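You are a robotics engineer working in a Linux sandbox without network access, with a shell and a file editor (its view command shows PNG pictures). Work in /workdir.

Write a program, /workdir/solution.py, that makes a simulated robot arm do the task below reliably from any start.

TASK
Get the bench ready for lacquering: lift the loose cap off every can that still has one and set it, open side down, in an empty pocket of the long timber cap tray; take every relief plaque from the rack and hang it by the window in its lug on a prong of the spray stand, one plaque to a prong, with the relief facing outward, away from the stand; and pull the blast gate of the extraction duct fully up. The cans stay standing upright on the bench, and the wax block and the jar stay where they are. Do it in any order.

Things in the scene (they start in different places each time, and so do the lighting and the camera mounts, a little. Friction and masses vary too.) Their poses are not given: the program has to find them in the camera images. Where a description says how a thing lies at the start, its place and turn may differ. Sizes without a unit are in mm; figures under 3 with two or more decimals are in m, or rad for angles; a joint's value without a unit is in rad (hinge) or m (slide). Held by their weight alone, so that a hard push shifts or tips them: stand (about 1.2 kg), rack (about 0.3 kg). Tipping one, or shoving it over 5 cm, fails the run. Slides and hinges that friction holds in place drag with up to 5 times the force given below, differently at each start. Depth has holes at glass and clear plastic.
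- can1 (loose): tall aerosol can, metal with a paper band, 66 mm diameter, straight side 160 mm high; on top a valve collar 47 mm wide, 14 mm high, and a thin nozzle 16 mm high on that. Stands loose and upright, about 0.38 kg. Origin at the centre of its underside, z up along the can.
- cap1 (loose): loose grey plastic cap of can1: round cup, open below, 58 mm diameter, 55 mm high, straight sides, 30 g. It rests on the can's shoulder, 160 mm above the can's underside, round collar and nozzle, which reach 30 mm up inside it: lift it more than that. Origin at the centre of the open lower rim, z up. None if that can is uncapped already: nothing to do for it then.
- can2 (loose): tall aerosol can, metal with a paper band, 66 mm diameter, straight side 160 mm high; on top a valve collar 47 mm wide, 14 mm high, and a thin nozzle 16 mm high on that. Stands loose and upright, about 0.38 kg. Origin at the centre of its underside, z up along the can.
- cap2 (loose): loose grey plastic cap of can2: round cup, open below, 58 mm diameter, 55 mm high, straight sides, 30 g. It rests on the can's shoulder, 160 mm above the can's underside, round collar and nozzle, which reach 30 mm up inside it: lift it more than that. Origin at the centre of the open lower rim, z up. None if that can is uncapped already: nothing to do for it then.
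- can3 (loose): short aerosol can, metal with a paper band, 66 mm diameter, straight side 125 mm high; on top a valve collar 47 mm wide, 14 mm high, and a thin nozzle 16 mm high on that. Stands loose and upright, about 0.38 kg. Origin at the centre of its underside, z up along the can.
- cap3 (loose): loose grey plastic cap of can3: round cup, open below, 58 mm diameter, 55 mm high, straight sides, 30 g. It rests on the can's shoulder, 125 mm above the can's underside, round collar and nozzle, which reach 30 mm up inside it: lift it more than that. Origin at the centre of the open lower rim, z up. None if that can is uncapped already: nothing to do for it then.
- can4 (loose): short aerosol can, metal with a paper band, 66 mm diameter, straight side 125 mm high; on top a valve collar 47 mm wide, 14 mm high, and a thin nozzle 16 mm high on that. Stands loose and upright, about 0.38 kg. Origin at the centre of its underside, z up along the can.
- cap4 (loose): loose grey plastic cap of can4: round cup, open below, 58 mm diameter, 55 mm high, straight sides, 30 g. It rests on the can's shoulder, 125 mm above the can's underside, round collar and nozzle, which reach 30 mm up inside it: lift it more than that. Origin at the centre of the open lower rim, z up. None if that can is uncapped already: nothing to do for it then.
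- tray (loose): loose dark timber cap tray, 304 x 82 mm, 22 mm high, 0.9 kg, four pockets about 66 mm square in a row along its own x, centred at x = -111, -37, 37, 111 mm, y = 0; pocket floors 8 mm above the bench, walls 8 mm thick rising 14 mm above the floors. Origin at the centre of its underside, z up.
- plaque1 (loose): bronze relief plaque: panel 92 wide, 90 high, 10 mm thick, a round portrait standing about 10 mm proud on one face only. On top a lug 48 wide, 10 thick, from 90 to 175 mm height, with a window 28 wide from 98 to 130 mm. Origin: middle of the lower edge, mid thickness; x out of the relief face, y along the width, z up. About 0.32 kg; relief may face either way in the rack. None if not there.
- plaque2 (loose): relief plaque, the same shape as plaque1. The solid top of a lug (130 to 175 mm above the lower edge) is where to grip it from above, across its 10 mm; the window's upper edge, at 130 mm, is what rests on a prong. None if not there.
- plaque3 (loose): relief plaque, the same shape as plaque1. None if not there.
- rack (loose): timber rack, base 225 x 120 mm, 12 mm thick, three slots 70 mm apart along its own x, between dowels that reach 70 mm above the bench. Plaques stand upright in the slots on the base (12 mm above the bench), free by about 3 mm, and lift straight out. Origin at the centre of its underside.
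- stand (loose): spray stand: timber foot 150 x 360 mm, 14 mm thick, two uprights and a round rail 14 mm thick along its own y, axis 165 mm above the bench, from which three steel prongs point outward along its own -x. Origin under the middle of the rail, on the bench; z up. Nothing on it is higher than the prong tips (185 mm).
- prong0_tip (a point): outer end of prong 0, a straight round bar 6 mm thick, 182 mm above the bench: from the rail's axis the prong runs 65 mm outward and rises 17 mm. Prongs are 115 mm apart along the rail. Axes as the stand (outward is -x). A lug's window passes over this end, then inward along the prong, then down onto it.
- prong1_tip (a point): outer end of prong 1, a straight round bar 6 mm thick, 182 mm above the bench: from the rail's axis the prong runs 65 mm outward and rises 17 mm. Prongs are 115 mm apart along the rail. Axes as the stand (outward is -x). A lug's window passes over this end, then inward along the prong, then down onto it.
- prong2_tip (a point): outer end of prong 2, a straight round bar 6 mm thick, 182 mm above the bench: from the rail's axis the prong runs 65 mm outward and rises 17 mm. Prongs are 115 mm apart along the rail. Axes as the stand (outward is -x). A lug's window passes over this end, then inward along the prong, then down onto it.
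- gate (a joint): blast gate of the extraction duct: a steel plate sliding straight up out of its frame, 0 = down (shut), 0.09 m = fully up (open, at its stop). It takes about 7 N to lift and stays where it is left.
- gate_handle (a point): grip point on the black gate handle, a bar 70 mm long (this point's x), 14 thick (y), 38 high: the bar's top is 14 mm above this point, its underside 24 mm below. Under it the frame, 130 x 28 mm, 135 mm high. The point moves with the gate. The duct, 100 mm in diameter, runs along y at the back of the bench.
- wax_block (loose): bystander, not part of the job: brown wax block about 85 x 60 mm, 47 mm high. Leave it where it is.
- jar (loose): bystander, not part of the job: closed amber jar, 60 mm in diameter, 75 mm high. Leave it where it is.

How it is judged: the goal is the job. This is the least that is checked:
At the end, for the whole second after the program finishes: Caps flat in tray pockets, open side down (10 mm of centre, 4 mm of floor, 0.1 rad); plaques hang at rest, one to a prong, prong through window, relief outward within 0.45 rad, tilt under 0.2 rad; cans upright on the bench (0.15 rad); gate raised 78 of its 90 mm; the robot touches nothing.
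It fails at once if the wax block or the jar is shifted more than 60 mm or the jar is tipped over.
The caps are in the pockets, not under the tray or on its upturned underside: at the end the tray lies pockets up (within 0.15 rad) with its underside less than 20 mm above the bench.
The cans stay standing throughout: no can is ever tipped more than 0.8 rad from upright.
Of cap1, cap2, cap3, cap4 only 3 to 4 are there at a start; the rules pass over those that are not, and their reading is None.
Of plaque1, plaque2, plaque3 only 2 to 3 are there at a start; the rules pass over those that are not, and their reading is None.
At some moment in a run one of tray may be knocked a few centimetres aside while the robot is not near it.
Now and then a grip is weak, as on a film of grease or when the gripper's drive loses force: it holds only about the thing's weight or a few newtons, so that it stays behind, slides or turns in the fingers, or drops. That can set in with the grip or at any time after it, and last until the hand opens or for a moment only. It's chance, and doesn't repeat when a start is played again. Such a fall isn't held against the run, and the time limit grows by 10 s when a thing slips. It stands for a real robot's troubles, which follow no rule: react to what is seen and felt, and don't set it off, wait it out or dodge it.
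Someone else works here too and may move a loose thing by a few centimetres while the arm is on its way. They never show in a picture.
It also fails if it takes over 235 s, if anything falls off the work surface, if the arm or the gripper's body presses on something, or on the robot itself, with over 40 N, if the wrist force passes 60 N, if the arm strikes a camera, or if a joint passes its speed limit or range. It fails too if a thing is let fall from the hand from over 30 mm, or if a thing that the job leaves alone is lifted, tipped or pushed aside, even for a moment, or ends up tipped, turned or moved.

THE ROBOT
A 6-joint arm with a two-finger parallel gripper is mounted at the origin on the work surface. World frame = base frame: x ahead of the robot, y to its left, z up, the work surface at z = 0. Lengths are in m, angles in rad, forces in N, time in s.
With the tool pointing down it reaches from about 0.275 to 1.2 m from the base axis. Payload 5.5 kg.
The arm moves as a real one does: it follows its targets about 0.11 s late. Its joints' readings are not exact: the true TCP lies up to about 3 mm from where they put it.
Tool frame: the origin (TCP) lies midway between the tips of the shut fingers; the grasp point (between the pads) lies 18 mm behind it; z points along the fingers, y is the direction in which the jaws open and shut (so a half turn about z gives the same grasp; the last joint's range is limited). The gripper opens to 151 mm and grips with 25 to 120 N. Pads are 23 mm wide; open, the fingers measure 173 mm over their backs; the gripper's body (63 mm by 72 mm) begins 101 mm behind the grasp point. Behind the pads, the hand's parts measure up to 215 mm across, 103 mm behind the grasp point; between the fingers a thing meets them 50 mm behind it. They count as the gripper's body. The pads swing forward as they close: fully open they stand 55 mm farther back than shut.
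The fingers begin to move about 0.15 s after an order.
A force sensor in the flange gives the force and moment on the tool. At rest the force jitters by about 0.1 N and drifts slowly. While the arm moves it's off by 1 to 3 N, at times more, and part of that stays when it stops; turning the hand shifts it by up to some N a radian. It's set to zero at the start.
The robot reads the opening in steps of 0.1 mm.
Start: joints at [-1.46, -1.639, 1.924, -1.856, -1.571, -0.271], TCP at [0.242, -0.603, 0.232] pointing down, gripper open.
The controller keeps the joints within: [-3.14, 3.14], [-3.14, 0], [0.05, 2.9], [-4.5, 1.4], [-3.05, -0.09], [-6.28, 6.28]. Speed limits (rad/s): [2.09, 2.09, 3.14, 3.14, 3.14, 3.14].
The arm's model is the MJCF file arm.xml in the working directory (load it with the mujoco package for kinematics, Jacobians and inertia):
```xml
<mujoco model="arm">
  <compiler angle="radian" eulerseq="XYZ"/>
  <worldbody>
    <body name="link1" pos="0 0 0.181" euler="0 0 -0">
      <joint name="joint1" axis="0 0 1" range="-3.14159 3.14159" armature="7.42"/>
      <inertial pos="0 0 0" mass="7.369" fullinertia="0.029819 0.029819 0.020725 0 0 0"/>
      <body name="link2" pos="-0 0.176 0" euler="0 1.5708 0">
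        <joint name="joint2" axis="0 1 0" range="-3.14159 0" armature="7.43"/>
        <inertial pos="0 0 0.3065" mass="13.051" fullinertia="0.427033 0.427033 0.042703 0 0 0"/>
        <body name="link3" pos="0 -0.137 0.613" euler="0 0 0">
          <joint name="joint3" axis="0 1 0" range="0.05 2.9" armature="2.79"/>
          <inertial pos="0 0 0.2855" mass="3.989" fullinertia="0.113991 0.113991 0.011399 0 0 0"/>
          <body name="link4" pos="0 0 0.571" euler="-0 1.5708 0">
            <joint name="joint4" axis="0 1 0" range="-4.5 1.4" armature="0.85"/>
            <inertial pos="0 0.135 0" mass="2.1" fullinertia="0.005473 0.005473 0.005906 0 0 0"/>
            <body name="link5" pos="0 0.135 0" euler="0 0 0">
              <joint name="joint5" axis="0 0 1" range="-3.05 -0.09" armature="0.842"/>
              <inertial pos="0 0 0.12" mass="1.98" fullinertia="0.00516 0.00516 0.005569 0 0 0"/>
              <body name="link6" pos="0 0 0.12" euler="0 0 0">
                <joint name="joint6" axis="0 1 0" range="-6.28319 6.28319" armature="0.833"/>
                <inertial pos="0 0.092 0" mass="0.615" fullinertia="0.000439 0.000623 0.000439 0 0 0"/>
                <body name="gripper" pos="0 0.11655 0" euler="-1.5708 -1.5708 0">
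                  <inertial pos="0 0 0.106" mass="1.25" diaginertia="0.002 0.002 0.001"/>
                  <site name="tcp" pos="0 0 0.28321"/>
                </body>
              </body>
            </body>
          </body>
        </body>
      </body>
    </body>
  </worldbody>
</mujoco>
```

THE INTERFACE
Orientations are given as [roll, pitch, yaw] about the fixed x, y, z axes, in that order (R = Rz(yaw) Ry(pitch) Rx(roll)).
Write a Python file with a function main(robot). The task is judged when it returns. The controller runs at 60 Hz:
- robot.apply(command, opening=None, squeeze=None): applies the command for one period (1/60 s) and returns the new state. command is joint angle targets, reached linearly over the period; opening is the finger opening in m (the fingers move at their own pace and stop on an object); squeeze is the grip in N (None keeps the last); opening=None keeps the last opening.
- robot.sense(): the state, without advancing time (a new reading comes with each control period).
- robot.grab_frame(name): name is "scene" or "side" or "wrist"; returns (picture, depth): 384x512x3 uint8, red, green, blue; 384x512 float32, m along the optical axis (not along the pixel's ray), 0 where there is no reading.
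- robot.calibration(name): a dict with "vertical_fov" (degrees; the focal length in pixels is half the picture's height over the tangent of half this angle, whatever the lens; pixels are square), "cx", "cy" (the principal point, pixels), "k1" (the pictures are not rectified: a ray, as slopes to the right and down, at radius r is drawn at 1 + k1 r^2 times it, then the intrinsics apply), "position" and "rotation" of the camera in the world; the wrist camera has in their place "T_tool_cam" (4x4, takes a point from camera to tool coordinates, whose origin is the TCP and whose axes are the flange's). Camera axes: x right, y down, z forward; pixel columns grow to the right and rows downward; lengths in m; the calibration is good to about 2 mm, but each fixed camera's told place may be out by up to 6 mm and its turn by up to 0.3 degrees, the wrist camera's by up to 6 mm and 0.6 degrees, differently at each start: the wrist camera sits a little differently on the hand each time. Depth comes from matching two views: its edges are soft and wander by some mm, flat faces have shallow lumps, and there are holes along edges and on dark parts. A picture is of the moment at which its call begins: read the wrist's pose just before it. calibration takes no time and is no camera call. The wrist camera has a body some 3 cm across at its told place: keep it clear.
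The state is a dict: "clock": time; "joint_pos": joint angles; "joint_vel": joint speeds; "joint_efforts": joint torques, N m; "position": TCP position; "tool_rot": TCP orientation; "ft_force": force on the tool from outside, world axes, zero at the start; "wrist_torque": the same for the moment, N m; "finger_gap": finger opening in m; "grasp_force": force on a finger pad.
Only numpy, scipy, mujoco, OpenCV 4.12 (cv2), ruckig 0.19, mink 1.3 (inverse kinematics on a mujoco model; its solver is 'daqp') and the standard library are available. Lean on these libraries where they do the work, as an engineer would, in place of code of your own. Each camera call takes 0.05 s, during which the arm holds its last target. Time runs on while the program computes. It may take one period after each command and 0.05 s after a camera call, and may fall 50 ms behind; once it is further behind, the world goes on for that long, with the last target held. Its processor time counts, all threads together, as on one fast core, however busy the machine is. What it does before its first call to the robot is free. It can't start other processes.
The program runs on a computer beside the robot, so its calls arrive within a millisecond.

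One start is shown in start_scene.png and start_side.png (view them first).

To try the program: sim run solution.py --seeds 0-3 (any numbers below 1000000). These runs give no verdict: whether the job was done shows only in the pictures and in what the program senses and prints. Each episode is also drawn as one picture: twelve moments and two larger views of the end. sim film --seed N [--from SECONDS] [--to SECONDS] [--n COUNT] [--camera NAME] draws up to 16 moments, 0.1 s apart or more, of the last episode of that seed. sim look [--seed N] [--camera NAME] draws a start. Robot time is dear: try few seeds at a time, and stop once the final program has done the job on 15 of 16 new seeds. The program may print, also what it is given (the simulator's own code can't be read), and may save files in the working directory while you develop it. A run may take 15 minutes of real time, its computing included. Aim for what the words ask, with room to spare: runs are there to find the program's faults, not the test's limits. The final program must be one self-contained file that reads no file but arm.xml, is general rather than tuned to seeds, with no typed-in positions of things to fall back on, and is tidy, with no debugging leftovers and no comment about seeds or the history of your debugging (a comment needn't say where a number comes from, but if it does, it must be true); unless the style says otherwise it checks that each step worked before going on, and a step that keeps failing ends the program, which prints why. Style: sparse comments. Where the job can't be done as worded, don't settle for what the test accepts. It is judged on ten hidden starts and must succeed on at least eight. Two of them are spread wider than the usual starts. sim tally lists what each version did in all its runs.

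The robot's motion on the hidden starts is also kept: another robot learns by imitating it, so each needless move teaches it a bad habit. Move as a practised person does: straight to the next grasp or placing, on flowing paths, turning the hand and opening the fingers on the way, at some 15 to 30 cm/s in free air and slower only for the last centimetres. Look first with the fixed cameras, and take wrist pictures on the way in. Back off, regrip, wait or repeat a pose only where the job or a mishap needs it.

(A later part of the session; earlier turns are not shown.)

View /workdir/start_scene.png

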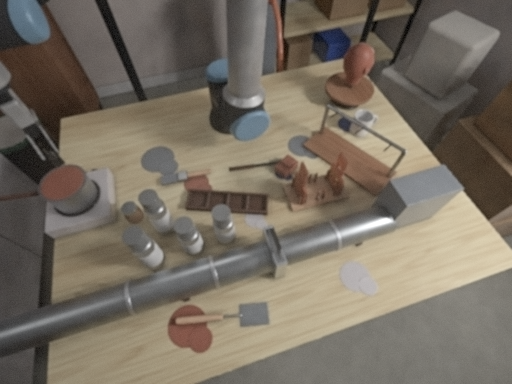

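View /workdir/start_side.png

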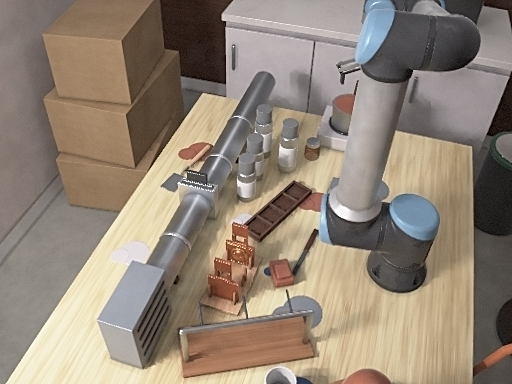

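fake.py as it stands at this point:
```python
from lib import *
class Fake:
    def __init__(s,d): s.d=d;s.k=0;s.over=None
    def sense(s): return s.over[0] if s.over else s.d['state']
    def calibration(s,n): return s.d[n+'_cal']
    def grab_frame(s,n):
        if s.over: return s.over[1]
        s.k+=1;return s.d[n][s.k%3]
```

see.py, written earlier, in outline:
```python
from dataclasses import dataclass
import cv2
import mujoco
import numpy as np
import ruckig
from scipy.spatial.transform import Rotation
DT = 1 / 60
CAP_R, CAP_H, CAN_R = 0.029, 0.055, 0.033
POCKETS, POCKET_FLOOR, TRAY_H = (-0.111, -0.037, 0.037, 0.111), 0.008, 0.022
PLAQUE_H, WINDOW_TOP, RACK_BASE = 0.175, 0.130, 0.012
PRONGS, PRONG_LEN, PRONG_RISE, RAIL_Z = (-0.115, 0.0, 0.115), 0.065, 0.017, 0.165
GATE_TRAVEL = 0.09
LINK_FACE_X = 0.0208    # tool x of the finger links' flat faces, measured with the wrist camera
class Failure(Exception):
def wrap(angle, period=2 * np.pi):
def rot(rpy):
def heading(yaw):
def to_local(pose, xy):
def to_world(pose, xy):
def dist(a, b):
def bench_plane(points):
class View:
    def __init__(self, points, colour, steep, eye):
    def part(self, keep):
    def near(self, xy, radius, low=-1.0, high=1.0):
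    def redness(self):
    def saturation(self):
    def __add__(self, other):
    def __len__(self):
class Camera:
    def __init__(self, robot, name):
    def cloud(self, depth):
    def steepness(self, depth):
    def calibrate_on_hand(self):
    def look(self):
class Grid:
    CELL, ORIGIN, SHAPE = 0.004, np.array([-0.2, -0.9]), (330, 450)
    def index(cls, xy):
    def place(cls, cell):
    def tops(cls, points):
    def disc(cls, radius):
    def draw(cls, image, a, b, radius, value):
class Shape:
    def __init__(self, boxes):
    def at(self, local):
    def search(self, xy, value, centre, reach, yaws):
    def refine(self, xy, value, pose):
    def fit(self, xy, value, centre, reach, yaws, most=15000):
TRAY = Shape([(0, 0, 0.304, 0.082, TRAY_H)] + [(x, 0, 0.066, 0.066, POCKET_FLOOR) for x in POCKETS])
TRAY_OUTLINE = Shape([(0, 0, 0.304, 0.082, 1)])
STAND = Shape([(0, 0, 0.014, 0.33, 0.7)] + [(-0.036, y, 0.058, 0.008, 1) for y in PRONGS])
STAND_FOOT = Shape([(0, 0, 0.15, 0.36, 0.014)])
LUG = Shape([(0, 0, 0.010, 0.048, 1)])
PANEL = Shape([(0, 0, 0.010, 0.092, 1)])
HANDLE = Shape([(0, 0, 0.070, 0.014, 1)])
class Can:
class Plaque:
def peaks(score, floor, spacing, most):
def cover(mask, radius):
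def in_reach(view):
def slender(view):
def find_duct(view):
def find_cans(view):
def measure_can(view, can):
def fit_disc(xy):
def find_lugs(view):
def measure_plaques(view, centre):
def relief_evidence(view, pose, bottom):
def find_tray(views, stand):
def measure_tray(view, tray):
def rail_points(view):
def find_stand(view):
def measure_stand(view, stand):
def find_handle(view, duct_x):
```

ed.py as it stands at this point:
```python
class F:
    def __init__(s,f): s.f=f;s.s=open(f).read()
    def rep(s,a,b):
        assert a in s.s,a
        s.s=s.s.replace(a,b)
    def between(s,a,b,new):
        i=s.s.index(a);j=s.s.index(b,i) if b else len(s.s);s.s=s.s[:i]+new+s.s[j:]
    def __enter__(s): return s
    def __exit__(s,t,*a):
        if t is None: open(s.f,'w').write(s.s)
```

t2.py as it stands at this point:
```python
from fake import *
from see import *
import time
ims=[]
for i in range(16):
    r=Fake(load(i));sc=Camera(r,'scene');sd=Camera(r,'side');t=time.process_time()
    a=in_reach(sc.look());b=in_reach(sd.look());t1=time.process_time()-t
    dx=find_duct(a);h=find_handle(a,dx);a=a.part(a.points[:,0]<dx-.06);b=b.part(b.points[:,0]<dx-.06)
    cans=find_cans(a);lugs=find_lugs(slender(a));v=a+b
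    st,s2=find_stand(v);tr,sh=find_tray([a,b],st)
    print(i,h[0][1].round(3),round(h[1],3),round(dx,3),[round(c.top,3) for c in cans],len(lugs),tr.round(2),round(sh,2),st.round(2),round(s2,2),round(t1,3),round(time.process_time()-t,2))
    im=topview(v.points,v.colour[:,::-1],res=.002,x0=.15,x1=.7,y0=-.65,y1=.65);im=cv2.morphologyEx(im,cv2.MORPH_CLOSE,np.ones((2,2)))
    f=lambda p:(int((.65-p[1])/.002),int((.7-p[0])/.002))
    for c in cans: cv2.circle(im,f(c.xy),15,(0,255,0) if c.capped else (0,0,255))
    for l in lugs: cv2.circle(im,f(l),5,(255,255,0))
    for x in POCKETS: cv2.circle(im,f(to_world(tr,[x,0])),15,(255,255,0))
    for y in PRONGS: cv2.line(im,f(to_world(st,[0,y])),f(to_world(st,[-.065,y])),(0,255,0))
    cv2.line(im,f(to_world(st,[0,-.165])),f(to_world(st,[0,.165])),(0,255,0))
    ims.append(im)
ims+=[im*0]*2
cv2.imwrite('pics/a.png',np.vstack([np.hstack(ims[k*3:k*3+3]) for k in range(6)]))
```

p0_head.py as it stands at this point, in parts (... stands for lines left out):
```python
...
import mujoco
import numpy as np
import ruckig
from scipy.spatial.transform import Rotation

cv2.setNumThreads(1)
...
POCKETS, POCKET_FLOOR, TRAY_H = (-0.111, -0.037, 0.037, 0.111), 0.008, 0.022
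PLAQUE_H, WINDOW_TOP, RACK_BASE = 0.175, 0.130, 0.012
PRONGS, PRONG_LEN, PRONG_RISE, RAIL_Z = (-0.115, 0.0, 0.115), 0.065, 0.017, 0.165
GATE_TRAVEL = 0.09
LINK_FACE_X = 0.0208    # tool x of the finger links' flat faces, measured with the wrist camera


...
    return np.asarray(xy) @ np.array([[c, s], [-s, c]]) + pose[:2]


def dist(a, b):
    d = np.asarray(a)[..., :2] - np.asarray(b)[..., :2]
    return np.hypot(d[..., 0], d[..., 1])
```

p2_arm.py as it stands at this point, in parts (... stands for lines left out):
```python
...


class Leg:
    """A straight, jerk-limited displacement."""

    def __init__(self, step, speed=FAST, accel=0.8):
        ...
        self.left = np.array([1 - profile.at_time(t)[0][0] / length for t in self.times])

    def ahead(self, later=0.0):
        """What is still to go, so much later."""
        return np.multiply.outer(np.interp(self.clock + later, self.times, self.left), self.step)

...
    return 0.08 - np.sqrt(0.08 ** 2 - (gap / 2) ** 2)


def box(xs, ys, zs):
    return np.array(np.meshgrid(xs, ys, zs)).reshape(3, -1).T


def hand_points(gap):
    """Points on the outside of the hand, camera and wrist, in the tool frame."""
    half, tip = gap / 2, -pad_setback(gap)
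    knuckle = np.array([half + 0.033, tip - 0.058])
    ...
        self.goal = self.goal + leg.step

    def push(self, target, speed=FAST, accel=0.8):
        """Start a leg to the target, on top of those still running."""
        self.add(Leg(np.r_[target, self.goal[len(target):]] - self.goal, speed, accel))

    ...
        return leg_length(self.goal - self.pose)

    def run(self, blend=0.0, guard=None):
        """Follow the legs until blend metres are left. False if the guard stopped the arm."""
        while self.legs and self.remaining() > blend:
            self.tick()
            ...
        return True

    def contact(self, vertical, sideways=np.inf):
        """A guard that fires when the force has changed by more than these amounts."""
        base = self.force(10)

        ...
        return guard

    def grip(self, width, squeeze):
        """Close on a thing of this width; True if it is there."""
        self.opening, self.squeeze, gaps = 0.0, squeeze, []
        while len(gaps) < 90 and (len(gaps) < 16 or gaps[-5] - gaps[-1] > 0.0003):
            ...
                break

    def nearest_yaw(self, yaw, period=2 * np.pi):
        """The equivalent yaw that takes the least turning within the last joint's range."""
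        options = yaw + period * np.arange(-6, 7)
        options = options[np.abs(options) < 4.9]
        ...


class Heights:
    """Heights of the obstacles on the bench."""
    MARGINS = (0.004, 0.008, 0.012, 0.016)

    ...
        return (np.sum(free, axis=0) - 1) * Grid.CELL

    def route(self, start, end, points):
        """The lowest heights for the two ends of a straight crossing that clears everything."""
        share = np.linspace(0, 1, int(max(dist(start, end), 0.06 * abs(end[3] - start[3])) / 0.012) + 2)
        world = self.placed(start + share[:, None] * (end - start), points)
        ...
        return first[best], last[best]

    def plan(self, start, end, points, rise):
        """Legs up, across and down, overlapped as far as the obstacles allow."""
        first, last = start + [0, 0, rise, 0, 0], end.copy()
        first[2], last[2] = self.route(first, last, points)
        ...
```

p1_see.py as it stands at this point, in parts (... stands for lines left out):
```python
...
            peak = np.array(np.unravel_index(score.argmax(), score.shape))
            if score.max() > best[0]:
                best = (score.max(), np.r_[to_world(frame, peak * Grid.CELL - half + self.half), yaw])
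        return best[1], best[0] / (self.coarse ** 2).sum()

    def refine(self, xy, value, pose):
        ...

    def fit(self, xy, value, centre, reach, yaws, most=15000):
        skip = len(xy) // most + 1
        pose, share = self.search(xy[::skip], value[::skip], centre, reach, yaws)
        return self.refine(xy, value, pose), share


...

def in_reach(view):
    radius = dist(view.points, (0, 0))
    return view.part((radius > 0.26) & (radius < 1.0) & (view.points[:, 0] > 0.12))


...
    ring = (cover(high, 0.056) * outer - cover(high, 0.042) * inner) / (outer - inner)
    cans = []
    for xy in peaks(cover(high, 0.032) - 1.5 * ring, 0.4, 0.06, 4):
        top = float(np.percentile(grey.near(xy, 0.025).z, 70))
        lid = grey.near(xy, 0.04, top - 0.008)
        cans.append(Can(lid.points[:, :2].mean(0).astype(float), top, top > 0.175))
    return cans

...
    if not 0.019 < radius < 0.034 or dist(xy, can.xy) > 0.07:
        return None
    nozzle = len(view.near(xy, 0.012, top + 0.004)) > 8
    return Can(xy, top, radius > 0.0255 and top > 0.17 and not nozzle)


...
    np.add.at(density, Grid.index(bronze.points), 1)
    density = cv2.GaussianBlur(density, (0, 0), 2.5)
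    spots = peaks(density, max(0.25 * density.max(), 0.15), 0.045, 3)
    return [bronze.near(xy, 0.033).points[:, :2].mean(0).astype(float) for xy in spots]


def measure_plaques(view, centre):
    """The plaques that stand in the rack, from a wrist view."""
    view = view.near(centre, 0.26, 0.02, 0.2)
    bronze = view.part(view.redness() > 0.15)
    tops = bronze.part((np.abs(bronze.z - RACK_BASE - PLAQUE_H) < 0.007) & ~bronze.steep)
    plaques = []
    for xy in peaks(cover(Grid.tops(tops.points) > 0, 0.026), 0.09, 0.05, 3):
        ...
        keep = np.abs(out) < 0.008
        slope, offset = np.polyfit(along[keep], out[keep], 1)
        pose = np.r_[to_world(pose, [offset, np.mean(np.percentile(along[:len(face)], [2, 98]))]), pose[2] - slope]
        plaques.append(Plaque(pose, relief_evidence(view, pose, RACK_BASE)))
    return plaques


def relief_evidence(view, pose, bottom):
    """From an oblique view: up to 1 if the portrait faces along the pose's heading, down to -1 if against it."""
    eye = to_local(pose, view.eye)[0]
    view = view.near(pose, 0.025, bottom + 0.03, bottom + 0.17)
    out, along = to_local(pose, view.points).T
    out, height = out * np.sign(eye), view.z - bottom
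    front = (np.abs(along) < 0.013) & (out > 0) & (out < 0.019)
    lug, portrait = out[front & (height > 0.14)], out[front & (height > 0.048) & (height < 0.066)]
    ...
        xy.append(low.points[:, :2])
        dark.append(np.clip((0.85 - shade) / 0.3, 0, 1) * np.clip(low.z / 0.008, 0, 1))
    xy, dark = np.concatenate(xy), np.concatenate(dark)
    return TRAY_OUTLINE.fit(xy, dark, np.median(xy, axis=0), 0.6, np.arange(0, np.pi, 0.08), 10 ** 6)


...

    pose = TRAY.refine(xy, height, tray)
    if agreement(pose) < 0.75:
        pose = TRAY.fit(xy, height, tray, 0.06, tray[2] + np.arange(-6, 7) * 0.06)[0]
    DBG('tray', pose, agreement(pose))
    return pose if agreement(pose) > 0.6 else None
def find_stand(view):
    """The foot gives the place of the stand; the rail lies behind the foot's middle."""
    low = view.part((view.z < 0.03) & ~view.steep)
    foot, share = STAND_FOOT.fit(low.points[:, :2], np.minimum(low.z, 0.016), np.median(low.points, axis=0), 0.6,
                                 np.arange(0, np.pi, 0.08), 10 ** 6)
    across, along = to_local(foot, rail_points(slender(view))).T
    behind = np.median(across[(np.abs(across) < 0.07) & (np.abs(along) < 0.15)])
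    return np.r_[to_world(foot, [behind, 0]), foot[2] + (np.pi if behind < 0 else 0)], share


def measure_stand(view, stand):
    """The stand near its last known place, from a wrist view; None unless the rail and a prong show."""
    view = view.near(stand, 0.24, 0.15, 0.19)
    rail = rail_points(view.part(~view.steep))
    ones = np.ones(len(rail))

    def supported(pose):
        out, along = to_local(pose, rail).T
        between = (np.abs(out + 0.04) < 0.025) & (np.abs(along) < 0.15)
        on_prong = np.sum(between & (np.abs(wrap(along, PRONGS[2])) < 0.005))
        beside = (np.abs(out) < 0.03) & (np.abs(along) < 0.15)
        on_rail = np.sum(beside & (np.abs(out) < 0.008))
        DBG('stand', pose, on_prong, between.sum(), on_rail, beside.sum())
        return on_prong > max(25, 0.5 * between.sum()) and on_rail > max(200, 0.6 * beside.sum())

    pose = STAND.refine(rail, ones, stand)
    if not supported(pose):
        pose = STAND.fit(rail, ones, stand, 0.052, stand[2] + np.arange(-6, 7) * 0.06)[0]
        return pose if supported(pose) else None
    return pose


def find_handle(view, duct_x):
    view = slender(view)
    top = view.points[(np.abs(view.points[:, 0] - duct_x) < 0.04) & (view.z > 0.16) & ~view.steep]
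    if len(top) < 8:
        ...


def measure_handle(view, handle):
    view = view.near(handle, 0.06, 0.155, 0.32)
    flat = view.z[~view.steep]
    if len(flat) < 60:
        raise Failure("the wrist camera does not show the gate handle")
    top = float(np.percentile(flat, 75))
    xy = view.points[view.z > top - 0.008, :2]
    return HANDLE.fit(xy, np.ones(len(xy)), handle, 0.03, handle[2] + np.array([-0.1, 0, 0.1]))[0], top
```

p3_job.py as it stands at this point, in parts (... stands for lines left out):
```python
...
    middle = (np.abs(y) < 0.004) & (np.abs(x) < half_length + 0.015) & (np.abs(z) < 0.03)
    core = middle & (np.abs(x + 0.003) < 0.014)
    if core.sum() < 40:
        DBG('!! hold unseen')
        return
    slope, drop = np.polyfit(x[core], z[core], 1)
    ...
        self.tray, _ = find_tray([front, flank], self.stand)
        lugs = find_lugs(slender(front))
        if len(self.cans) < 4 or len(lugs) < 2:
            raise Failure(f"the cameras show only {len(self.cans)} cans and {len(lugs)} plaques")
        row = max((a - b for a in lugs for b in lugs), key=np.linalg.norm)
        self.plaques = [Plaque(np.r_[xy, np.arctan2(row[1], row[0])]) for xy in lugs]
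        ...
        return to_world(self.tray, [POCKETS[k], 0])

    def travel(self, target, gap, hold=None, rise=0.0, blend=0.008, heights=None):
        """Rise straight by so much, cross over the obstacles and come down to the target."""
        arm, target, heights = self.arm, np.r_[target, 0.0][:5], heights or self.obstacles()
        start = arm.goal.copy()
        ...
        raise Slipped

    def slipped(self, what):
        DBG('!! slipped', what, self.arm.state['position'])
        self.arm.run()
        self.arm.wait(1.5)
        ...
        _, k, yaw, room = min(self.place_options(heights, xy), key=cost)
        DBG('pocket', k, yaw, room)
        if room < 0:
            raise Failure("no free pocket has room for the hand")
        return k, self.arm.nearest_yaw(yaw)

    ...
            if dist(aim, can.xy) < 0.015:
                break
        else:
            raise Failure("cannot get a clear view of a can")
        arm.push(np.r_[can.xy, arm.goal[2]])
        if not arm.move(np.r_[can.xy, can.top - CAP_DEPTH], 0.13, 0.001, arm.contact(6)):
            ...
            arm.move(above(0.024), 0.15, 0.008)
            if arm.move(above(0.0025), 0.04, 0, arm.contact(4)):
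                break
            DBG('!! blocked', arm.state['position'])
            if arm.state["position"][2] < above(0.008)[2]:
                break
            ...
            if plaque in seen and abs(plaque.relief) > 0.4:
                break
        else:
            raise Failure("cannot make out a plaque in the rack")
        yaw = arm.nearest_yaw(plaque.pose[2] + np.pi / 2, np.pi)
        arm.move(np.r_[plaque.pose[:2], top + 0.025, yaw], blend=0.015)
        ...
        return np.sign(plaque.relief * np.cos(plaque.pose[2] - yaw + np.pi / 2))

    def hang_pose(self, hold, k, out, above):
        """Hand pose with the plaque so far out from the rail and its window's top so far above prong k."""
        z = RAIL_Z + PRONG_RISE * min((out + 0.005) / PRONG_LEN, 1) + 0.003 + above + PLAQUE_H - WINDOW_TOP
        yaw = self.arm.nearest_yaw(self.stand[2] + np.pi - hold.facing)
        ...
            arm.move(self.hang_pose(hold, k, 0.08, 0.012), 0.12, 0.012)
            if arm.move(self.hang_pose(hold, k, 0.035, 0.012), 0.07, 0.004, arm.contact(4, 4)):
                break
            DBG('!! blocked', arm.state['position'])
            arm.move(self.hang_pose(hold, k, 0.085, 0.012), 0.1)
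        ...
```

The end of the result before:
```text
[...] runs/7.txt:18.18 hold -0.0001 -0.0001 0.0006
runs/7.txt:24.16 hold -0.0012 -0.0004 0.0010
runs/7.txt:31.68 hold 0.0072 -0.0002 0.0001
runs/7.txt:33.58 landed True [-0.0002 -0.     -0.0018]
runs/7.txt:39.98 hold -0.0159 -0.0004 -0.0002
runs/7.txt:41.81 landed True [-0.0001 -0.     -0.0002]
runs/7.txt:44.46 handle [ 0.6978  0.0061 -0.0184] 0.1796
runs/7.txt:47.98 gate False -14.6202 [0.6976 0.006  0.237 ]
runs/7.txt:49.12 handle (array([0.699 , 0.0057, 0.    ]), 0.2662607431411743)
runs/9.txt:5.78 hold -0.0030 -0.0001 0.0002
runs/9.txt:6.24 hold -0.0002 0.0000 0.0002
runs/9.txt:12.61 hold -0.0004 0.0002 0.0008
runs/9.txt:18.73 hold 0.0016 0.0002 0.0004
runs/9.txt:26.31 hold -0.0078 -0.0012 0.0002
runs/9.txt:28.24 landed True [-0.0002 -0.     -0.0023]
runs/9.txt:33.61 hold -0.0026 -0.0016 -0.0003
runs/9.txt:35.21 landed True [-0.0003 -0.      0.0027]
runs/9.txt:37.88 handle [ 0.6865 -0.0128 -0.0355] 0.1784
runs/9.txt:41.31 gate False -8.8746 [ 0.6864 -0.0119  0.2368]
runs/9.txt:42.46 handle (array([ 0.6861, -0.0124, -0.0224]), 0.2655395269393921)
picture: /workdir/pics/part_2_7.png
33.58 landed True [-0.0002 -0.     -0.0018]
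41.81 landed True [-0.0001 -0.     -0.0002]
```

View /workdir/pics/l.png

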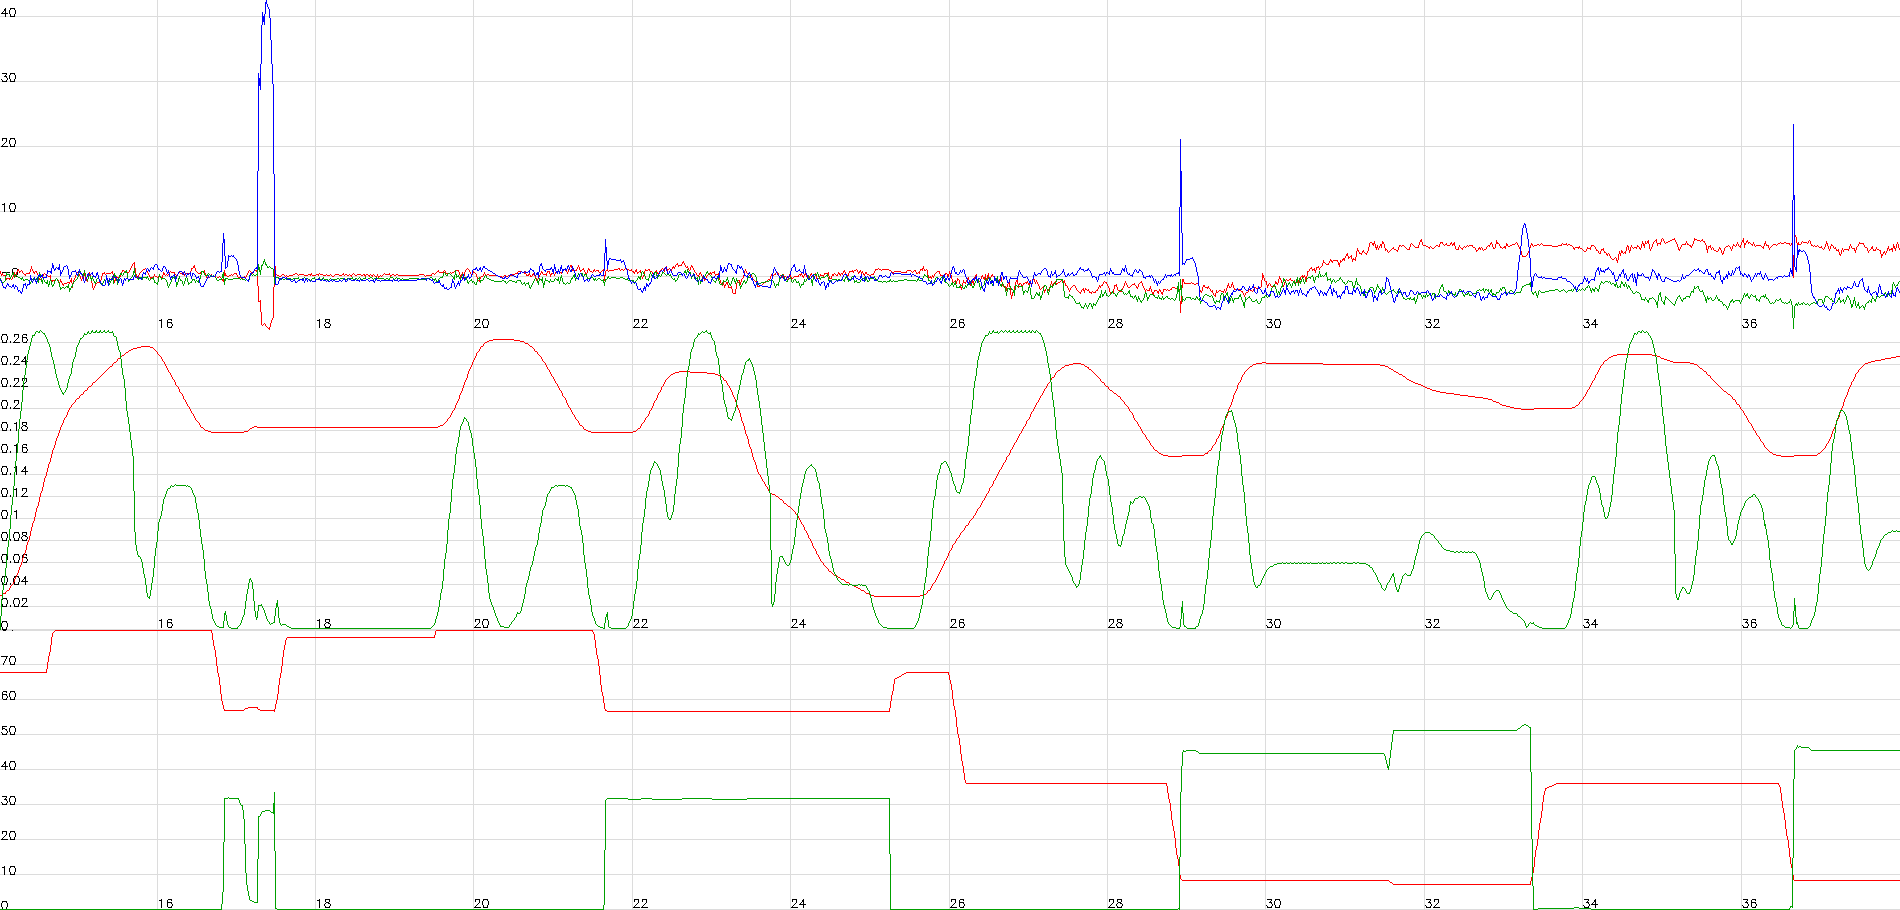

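```bash
cd /workdir; (cat p0_head.py p1_see.py; echo "def DBG(*a): pass") > see.py; cat > t6.py <<'E'
from fake import *
from see import *
import time
np.set_printoptions(precision=4,suppress=True,linewidth=200)
rows=[]
for i in range(16):
    r=Fake(load(i));t=time.process_time();sc=Camera(r,'scene');t=time.process_time()-t
    for k in range(3):
        a=in_reach(sc.look());a=a.part(a.points[:,0]<.635)
        for c in find_cans(a):
            if .16<c.top<.195:
                v=a.near(c.xy,.026,.15);g=v.colour[:,1].astype(float)
                rows.append([c.top,np.percentile(v.z,30),g.std()/g.mean(),i])
rows=np.array(rows);rows=rows[rows[:,0].argsort()];print(t,len(rows));print(rows[:26]);print(rows[18:,2].max())
d=run(4);r=Fake(d);r.over=d['fr'][0][1:];w=Camera(r,'wrist');w.calibrate_on_hand();ims=[]
for n,s,f in d['fr']:
    if abs(s['clock']-42.42)<.05:
        r.over=(s,f);v=w.look();p=np.array([0.4548, 0.2175, 1.4975]);L=to_local(p,v.points)*1e3
        ims.append(plot([(L[m,0],L[m,1]) for m in((v.z>.009)&(v.z<.016),v.z>.055)],(900,600),(-90,210),(-100,100),1))
    if abs(s['clock']-46.39)<.05:
        r.over=(s,f);v=w.look();p=np.array([0.3455, 0.4273, 2.2053]);L=to_local(p,v.points)*1e3;m=(abs(L[:,1]-115)<15)
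        ims.append(plot([(L[m&v.steep,0],v.z[m&v.steep]*1e3),(L[m&~v.steep,0],v.z[m&~v.steep]*1e3)],(900,600),(-130,70),(0,200),1))
        print(np.percentile(v.redness()[m&(v.z>.16)&(v.z<.19)&(L[:,0]>-70)],[10,50,90]))
cv2.imwrite('pics/a.png',np.hstack(ims))
E
python t6.py; head -c 300 runs/9.txt
```

View /workdir/pics/a.png

View /workdir/pics/film_30_2.png

```text
0.007672062000001034 105
[[ 0.1705  0.1651  0.1697  4.    ]
 [ 0.171   0.1647  0.1629  4.    ]
 [ 0.1716  0.1642  0.1328  6.    ]
 [ 0.1723  0.1656  0.1851  1.    ]
 [ 0.1724  0.1653  0.1705  9.    ]
 [ 0.1725  0.1632  0.1436  6.    ]
 [ 0.1725  0.1642  0.1401  6.    ]
 [ 0.1726  0.1655  0.18    1.    ]
 [ 0.1732  0.1647  0.2022 15.    ]
 [ 0.1732  0.1664  0.1593  4.    ]
 [ 0.1733  0.166   0.2068 15.    ]
 [ 0.1735  0.1641  0.1791  9.    ]
 [ 0.1735  0.1659  0.1986 15.    ]
 [ 0.1737  0.1659  0.183   1.    ]
 [ 0.1738  0.1654  0.1551  9.    ]
 [ 0.1776  0.1731  0.1326  6.    ]
 [ 0.1779  0.1721  0.1535  6.    ]
 [ 0.178   0.1725  0.1427  8.    ]
 [ 0.1781  0.1719  0.107   4.    ]
 [ 0.1782  0.1749  0.0752 15.    ]
 [ 0.1782  0.1739  0.1441  6.    ]
 [ 0.1784  0.1722  0.1209  5.    ]
 [ 0.1784  0.1726  0.1091 11.    ]
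 [ 0.1785  0.1736  0.1256  5.    ]
 [ 0.1785  0.1737  0.1589  4.    ]
 [ 0.1785  0.1756  0.1565  6.    ]]
0.18707357660596882
[0.0269 0.0494 0.1667]
0.34 survey [Can(xy=array([ 0.5228, -0.4199]), top=0.17887188494205475, capped=True), Can(xy=array([ 0.4893, -0.3165]), top=0.17167505621910095, capped=False), Can(xy=array([ 0.528 , -0.2216]), top=0.21519668400287628, capped=True), Can(xy=array([ 0.5537, -0.126 ]), top=0.17969870567321777, capped=T
```

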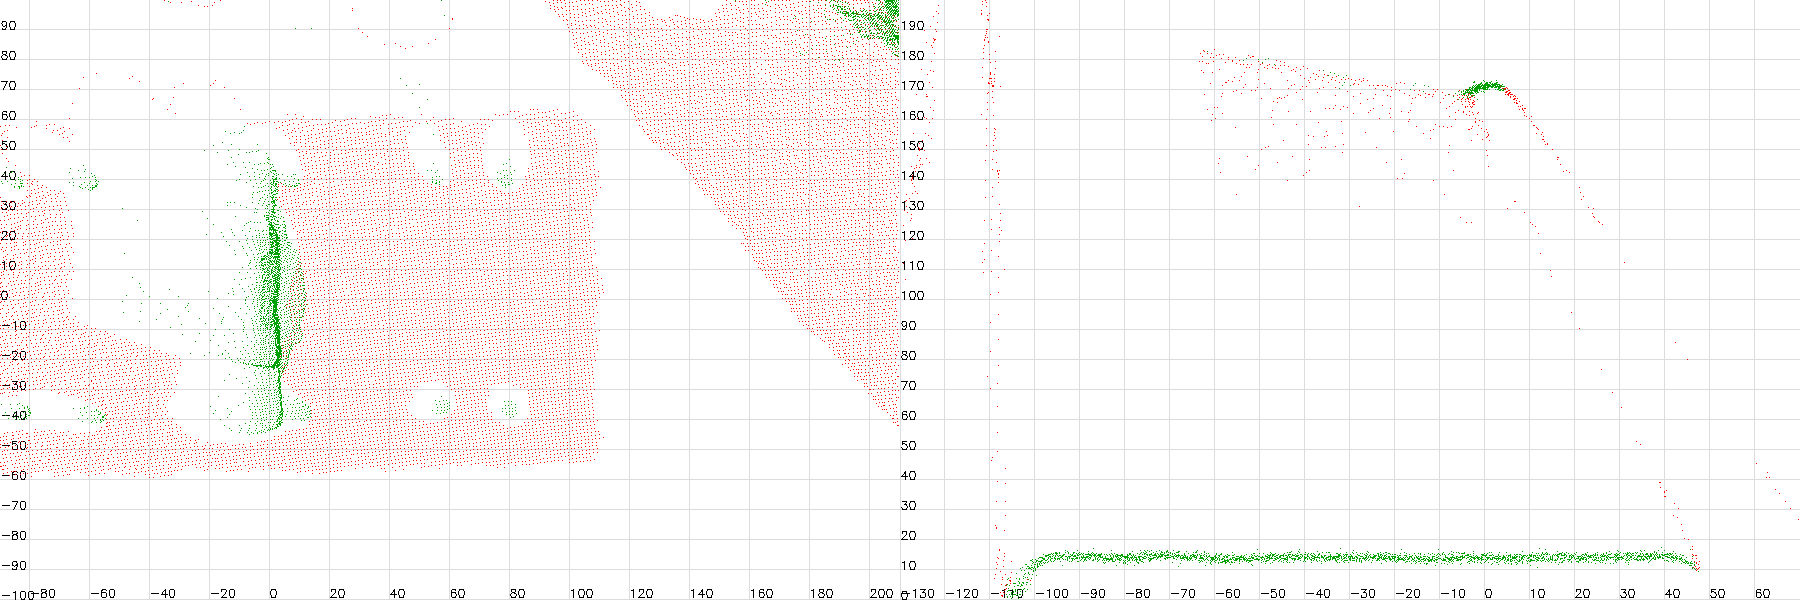

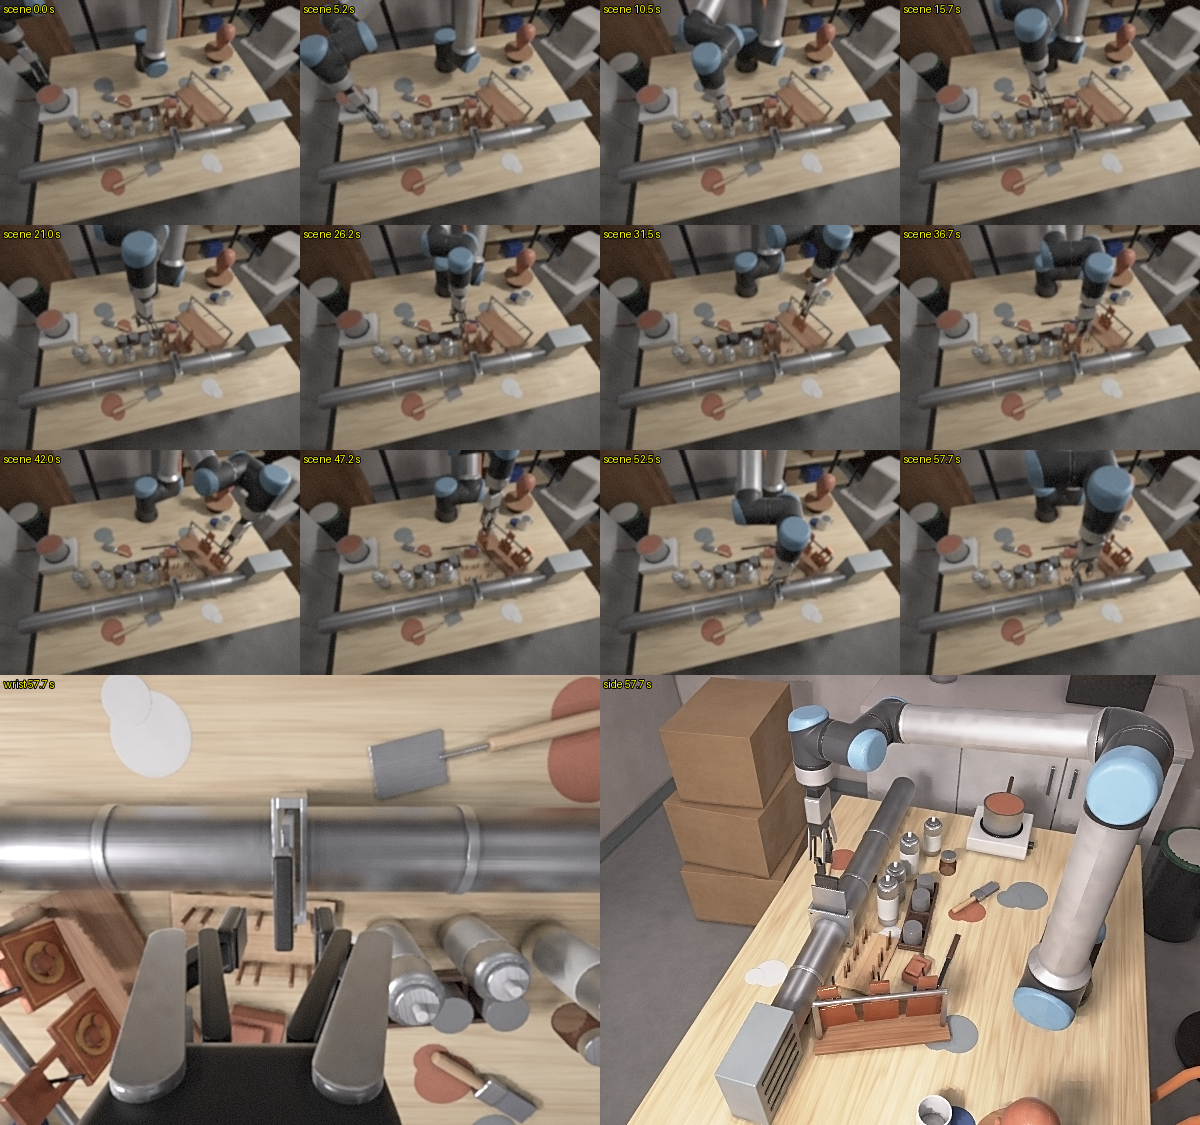

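```bash
cd /workdir; python - <<'E'
from ed import F
with F('p0_head.py') as f:
    f.rep('from scipy.spatial.transform','from scipy.spatial import cKDTree\nfrom scipy.spatial.transform')
    f.rep('GATE_TRAVEL = 0.09\n','''SLOTS, LUG_TOP = (-0.07, 0.0, 0.07), RACK_BASE + PLAQUE_H
HANDLE_UP = 0.266       # height of the handle's top with the gate at its stop, measured with the wrist camera
''')
    f.rep('def dist(a, b):','''def box(xs, ys, zs):
    return np.array(np.meshgrid(xs, ys, zs), float).reshape(3, -1).T


def dist(a, b):''')
with F('p1_see.py') as f:
    f.rep('''        cans.append(Can(lid.points[:, :2].mean(0).astype(float), top, top > 0.175))''','''        rim = np.percentile(view.near(xy, 0.026, top - 0.03).z, 30)
        cans.append(Can(lid.points[:, :2].mean(0).astype(float), top, top + rim > 0.345))''')
    f.rep('''        top = float(np.percentile(grey.near(xy, 0.025).z, 70))
        lid = grey.near(xy, 0.04, top - 0.008)
''','''        top = float(np.percentile(grey.near(xy, 0.025).z, 70))
        xy = grey.near(xy, 0.04, top - 0.008).points[:, :2].mean(0).astype(float)
''')
    f.rep('Can(lid.points[:, :2].mean(0).astype(float), top,','Can(xy, top,')
    f.rep('''    return [bronze.near(xy, 0.033).points[:, :2].mean(0).astype(float) for xy in spots]
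''','''    lugs = [bronze.near(xy, 0.033).points[:, :2].mean(0).astype(float) for xy in spots]
    return [xy for xy in lugs if any(0 < dist(xy, other) < 0.165 for other in lugs)]


def find_rack(view, lugs, yaw):
    """Of the rack places that put the lugs in slots, the one that covers the most of its raised base."""
    def raised(pose):
        inside = (np.abs(to_local(pose, base.points)) < [0.112, 0.06]).all(1)
        return np.mean(np.abs(base.z[inside] - RACK_BASE) < 0.006) if inside.any() else 0

    base = view.near(lugs[0], 0.22, high=0.02)
    options = [np.r_[lugs[0] - slot * heading(yaw), yaw] for slot in SLOTS]
    return max(options, key=lambda pose: raised(pose) - (np.abs(to_local(pose, lugs)[:, 0]).max() > 0.1))
''')
    f.rep('RACK_BASE - PLAQUE_H) < 0.007','LUG_TOP) < 0.007')
    f.rep('relief_evidence(view, pose, RACK_BASE)','relief_evidence(view, pose)')
    f.rep('def relief_evidence(view, pose, bottom):','def relief_evidence(view, pose):')
    f.rep('bottom + 0.03, bottom + 0.17)','RACK_BASE + 0.03, RACK_BASE + 0.17)')
    f.rep('view.z - bottom','view.z - RACK_BASE')
    f.rep('''    view = view.near(stand, 0.24, 0.15, 0.19)
    rail = rail_points(view.part(~view.steep))''','''    view = view.near(stand, 0.24, 0.163, 0.19)
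    rail = rail_points(view)''')
    f.rep('between = (np.abs(out + 0.04) < 0.025)','between = (np.abs(out + 0.046) < 0.018)')
    f.rep('''        return on_prong > max(25, 0.5 * between.sum()) and on_rail > max(200, 0.6 * beside.sum())''','''        return on_prong > max(25, 0.6 * between.sum()) and on_rail > max(200, 0.6 * beside.sum())''')
    f.rep('''    return TRAY_OUTLINE.fit(xy, dark, np.median(xy, axis=0), 0.6, np.arange(0, np.pi, 0.08), 10 ** 6)''','''    return TRAY_OUTLINE.fit(xy, dark, np.median(xy, axis=0), 0.6, np.arange(0, np.pi, 0.08), len(xy))''')
    f.rep('''    foot, share = STAND_FOOT.fit(low.points[:, :2], np.minimum(low.z, 0.016), np.median(low.points, axis=0), 0.6,
                                 np.arange(0, np.pi, 0.08), 10 ** 6)''','''    foot = STAND_FOOT.fit(low.points[:, :2], np.minimum(low.z, 0.016), np.median(low.points, axis=0), 0.6,
                          np.arange(0, np.pi, 0.08), len(low))''')
    f.rep('''    behind = np.median(across[(np.abs(across) < 0.07) & (np.abs(along) < 0.15)])
    return np.r_[to_world(foot, [behind, 0]), foot[2] + (np.pi if behind < 0 else 0)], share''','''    across = across[(np.abs(across) < 0.07) & (np.abs(along) < 0.15)]
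    if len(across) < 30:
        raise Failure("the stand is not to be seen")
    behind = np.median(across)
    return np.r_[to_world(foot, [behind, 0]), foot[2] + (np.pi if behind < 0 else 0)]''')
    f.rep('return best[1], best[0] / (self.coarse ** 2).sum()','return best[1]')
    f.rep('''        pose, share = self.search(xy[::skip], value[::skip], centre, reach, yaws)
        return self.refine(xy, value, pose), share''','''        return self.refine(xy, value, self.search(xy[::skip], value[::skip], centre, reach, yaws))''')
    f.rep('* 0.06)[0]','* 0.06)');f.rep('0.1]))[0], top','0.1])), top')
    f.rep('''def find_handle(view, duct_x):
    view = slender(view)
''','''def find_handle(view, duct_x):
''')
    f.rep('''    return view.part((radius > 0.26) & (radius < 1.0) & (view.points[:, 0] > 0.12))''','''    return view.part((radius > 0.26) & (radius < 1.0) & (view.points[:, 0] > -0.15))''')
    f.rep('''    view = view.near(handle, 0.06, 0.155, 0.32)''','''    view = view.near(handle, 0.06, 0.155, HANDLE_UP + 0.02)''')
    f.s+='''def cap_seated(view, xy):
    """Whether a cap stands level on the floor of the pocket at xy."""
    top = view.near(xy, 0.018, 0.03, 0.11).z
    if len(top) < 100:
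        return False
    low, high = np.percentile(top, [10, 90])
    DBG('seated', low, high)
    return abs((low + high) / 2 - POCKET_FLOOR - CAP_H) < 0.003 and high - low < 0.004


class Solid:
    """A thing's surface as points, origin in the middle of its top, for finding it in any attitude."""

    def __init__(self, surface, outline, starts):
        self.surface, self.outline, self.starts = surface, outline, starts
        self.middle = surface.mean(0)
        self.tree = cKDTree(surface)

    def settle(self, points, turn, place, rounds):
        for limit in np.geomspace(0.03, 0.004, rounds):
            gap, nearest = self.tree.query((points - place) @ turn, distance_upper_bound=limit)
            close = np.isfinite(gap)
            if close.sum() < 10:
                break
            seen, model = points[close], self.surface[nearest[close]]
            turn = Rotation.align_vectors(seen - seen.mean(0), model - model.mean(0))[0].as_matrix()
            place = seen.mean(0) - turn @ model.mean(0)
        return turn, place

    def fit(self, view, points, starts=None):
        """Score, turn and place: explain the points, and stay out of space the camera saw through."""
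        points = points[::len(points) // 500 + 1].astype(float)
        centre = points.mean(0)
        if starts is None:
            axes = np.linalg.svd(points - centre, full_matrices=False)[2][::-1].T
            turns = axes * np.linalg.det(axes) @ self.starts
            starts = [(turn, centre - turn @ self.middle) for turn in turns]
        rays = view.points - view.eye
        reach = np.linalg.norm(rays, axis=1)
        aim = (centre - view.eye) / np.linalg.norm(centre - view.eye)
        toward = rays @ aim > 0.93 * reach
        sight, reach = cKDTree(rays[toward] / reach[toward, None], balanced_tree=False), reach[toward]

        def judged(turn, place):
            explained = np.mean(self.tree.query((points - place) @ turn, distance_upper_bound=0.003)[0] < 1)
            model = self.surface[::7] @ turn.T + place
            span = np.linalg.norm(model - view.eye, axis=1)
            off, pixel = sight.query((model - view.eye) / span[:, None], 5, distance_upper_bound=0.007)
            beyond = np.where(off < 1, np.r_[reach, 0][pixel], 0).min(1) > span + 0.005
            return explained - 2 * np.mean(beyond | (model[:, 2] < -0.004)), turn, place

        rough = sorted((judged(*self.settle(points[::3], *start, 14)) for start in starts), key=lambda fit: -fit[0])
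        fine = sorted((judged(*self.settle(points, *fit[1:], 40)) for fit in rough[:6]), key=lambda fit: -fit[0])
        DBG('solid', len(points), [(round(s, 2), t[:, 2].round(2), t[:, 0].round(1)) for s, t, _ in fine[:3]], fine[0][2])
        return fine[0]


def make_cap():
    ring = np.array([heading(angle) for angle in np.linspace(0, 2 * np.pi, 84, endpoint=False)])
    wall = [np.c_[(CAP_R - 0.0005) * ring, np.full(84, z)] for z in np.linspace(-CAP_H, 0, 26)]
    top = box(*[np.arange(-0.028, 0.029, 0.002)] * 2, [0])
    outline = np.r_[wall[0][::7], wall[-1][::7]]
    return Solid(np.vstack([*wall, top[dist(top, (0, 0)) < CAP_R - 0.001]]), outline,
                 Rotation.create_group("O").as_matrix())


def make_plaque():
    x, y, z = (grid := box(np.arange(-7, 16, 2), np.arange(-47, 48, 2), np.arange(-1, 177, 2))).T

    def inside(x, y, z):
        plate = np.where(z < 90, np.abs(y) <= 46, (np.abs(y) <= 24) & ~((np.abs(y) < 14) & (z > 98) & (z < 130)))
        proud = 5 + np.clip((32 - np.hypot(y, z - 45)) * 0.5, 0, 8)
        return plate & (z >= 0) & (z <= 175) & (x >= -5) & (x <= proud)

    buried = np.all([inside(*(grid + step).T) for step in np.r_[np.eye(3), -np.eye(3)] * 2], axis=0)
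    surface = grid[inside(x, y, z) & ~buried] / 1000 - [0, 0, PLAQUE_H]
    outline = np.r_[box([-0.005, 0.005], np.linspace(-0.046, 0.046, 9), [-PLAQUE_H, -0.13, -0.085]),
                    box([0.014], [-0.015, 0.015], [-0.15]), box([0], [-0.024, 0.024], [-0.04, 0])]
    return Solid(surface, outline, rot(box(np.arange(12) * np.pi / 6, [0], [0, np.pi])))


CAP, PLAQUE = make_cap(), make_plaque()


'''
E
cat > p2_arm.py <<'E'
# ---------------------------------------------------------------- arm and hand
# A pose is x, y, z, yaw, pitch, roll, with pitch and roll counted from pointing straight down.

FAST = 0.27
TURN_LENGTH = np.array([0.16, 0.35, 0.35])  # metres of path that a radian of yaw, pitch and roll counts as
DOWN = np.diag([1.0, -1.0, -1.0])
MODEL = mujoco.MjModel.from_xml_path("arm.xml")


class Slipped(Exception):
    pass


def tool_frame(pose):
    return rot(np.asarray(pose)[..., :2:-1] + [np.pi, 0, 0])


def placed(poses, points):
    poses = np.atleast_2d(poses)
    return points @ tool_frame(poses).transpose(0, 2, 1) + poses[:, None, :3]


def upright(xy, z, yaw):
    return np.array([xy[0], xy[1], z, yaw, 0, 0])


def raised(pose, height):
    return pose + [0, 0, height, 0, 0, 0]


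def leg_length(step):
    return max(np.linalg.norm(step[:3]), np.abs(TURN_LENGTH * step[3:]).max())


def pad_setback(gap):
    return 0.08 - np.sqrt(0.08 ** 2 - (gap / 2) ** 2)


def hand_points(gap):
    """Points on the outside of the hand, camera and wrist, in the tool frame."""
    half, tip = gap / 2, -pad_setback(gap)
    finger = [box([-0.011, 0, 0.011], [half + 0.002, half + 0.011], [tip, tip - 0.018, tip - 0.036]),
              box([-0.012, 0, 0.012], [half + 0.022], [tip - 0.047])]
    for y, z in np.linspace([half + 0.033, tip - 0.058], [0.038, -0.15], 4):
        finger.append(box([-0.02, -0.007, 0.007, 0.02], [y, y - 0.014], [z]))
    finger = np.vstack(finger)
    ring = np.array([heading(angle) for angle in np.arange(12) * np.pi / 6])
    wrist = [np.c_[radius * ring, np.full(12, z)]
             for radius, z in ((0.045, -0.22), (0.055, -0.28), (0.06, -0.35), (0.07, -0.42))]
    return np.vstack([finger, finger * [1, -1, 1], *wrist,
                      box([-0.03, 0.03], [-0.036, -0.012, 0.012, 0.036], [-0.135, -0.18]),
                      box([0.06, 0.105], [-0.008, 0.034], [-0.2, -0.245])])


@dataclass
class Hold:
    """A thing in the hand: its axes and the middle of its top, in the tool frame."""
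    solid: Solid
    turn: np.ndarray
    place: np.ndarray
    gap: float
    regular: bool = True    # gripped from straight above

    def points(self):
        return self.solid.outline @ self.turn.T + self.place


class Leg:
    """A straight, jerk-limited displacement."""

    def __init__(self, step, speed=FAST, accel=0.8):
        self.step, self.clock, length = step, 0.0, max(leg_length(step), 1e-6)
        limits, profile = ruckig.InputParameter(1), ruckig.Trajectory(1)
        limits.target_position = [length]
        limits.max_velocity, limits.max_acceleration, limits.max_jerk = [speed], [accel], [6 * accel]
        ruckig.Ruckig(1).calculate(limits, profile)
        self.duration = profile.duration
        self.times = np.linspace(0, self.duration, int(self.duration / DT) * 2 + 3)
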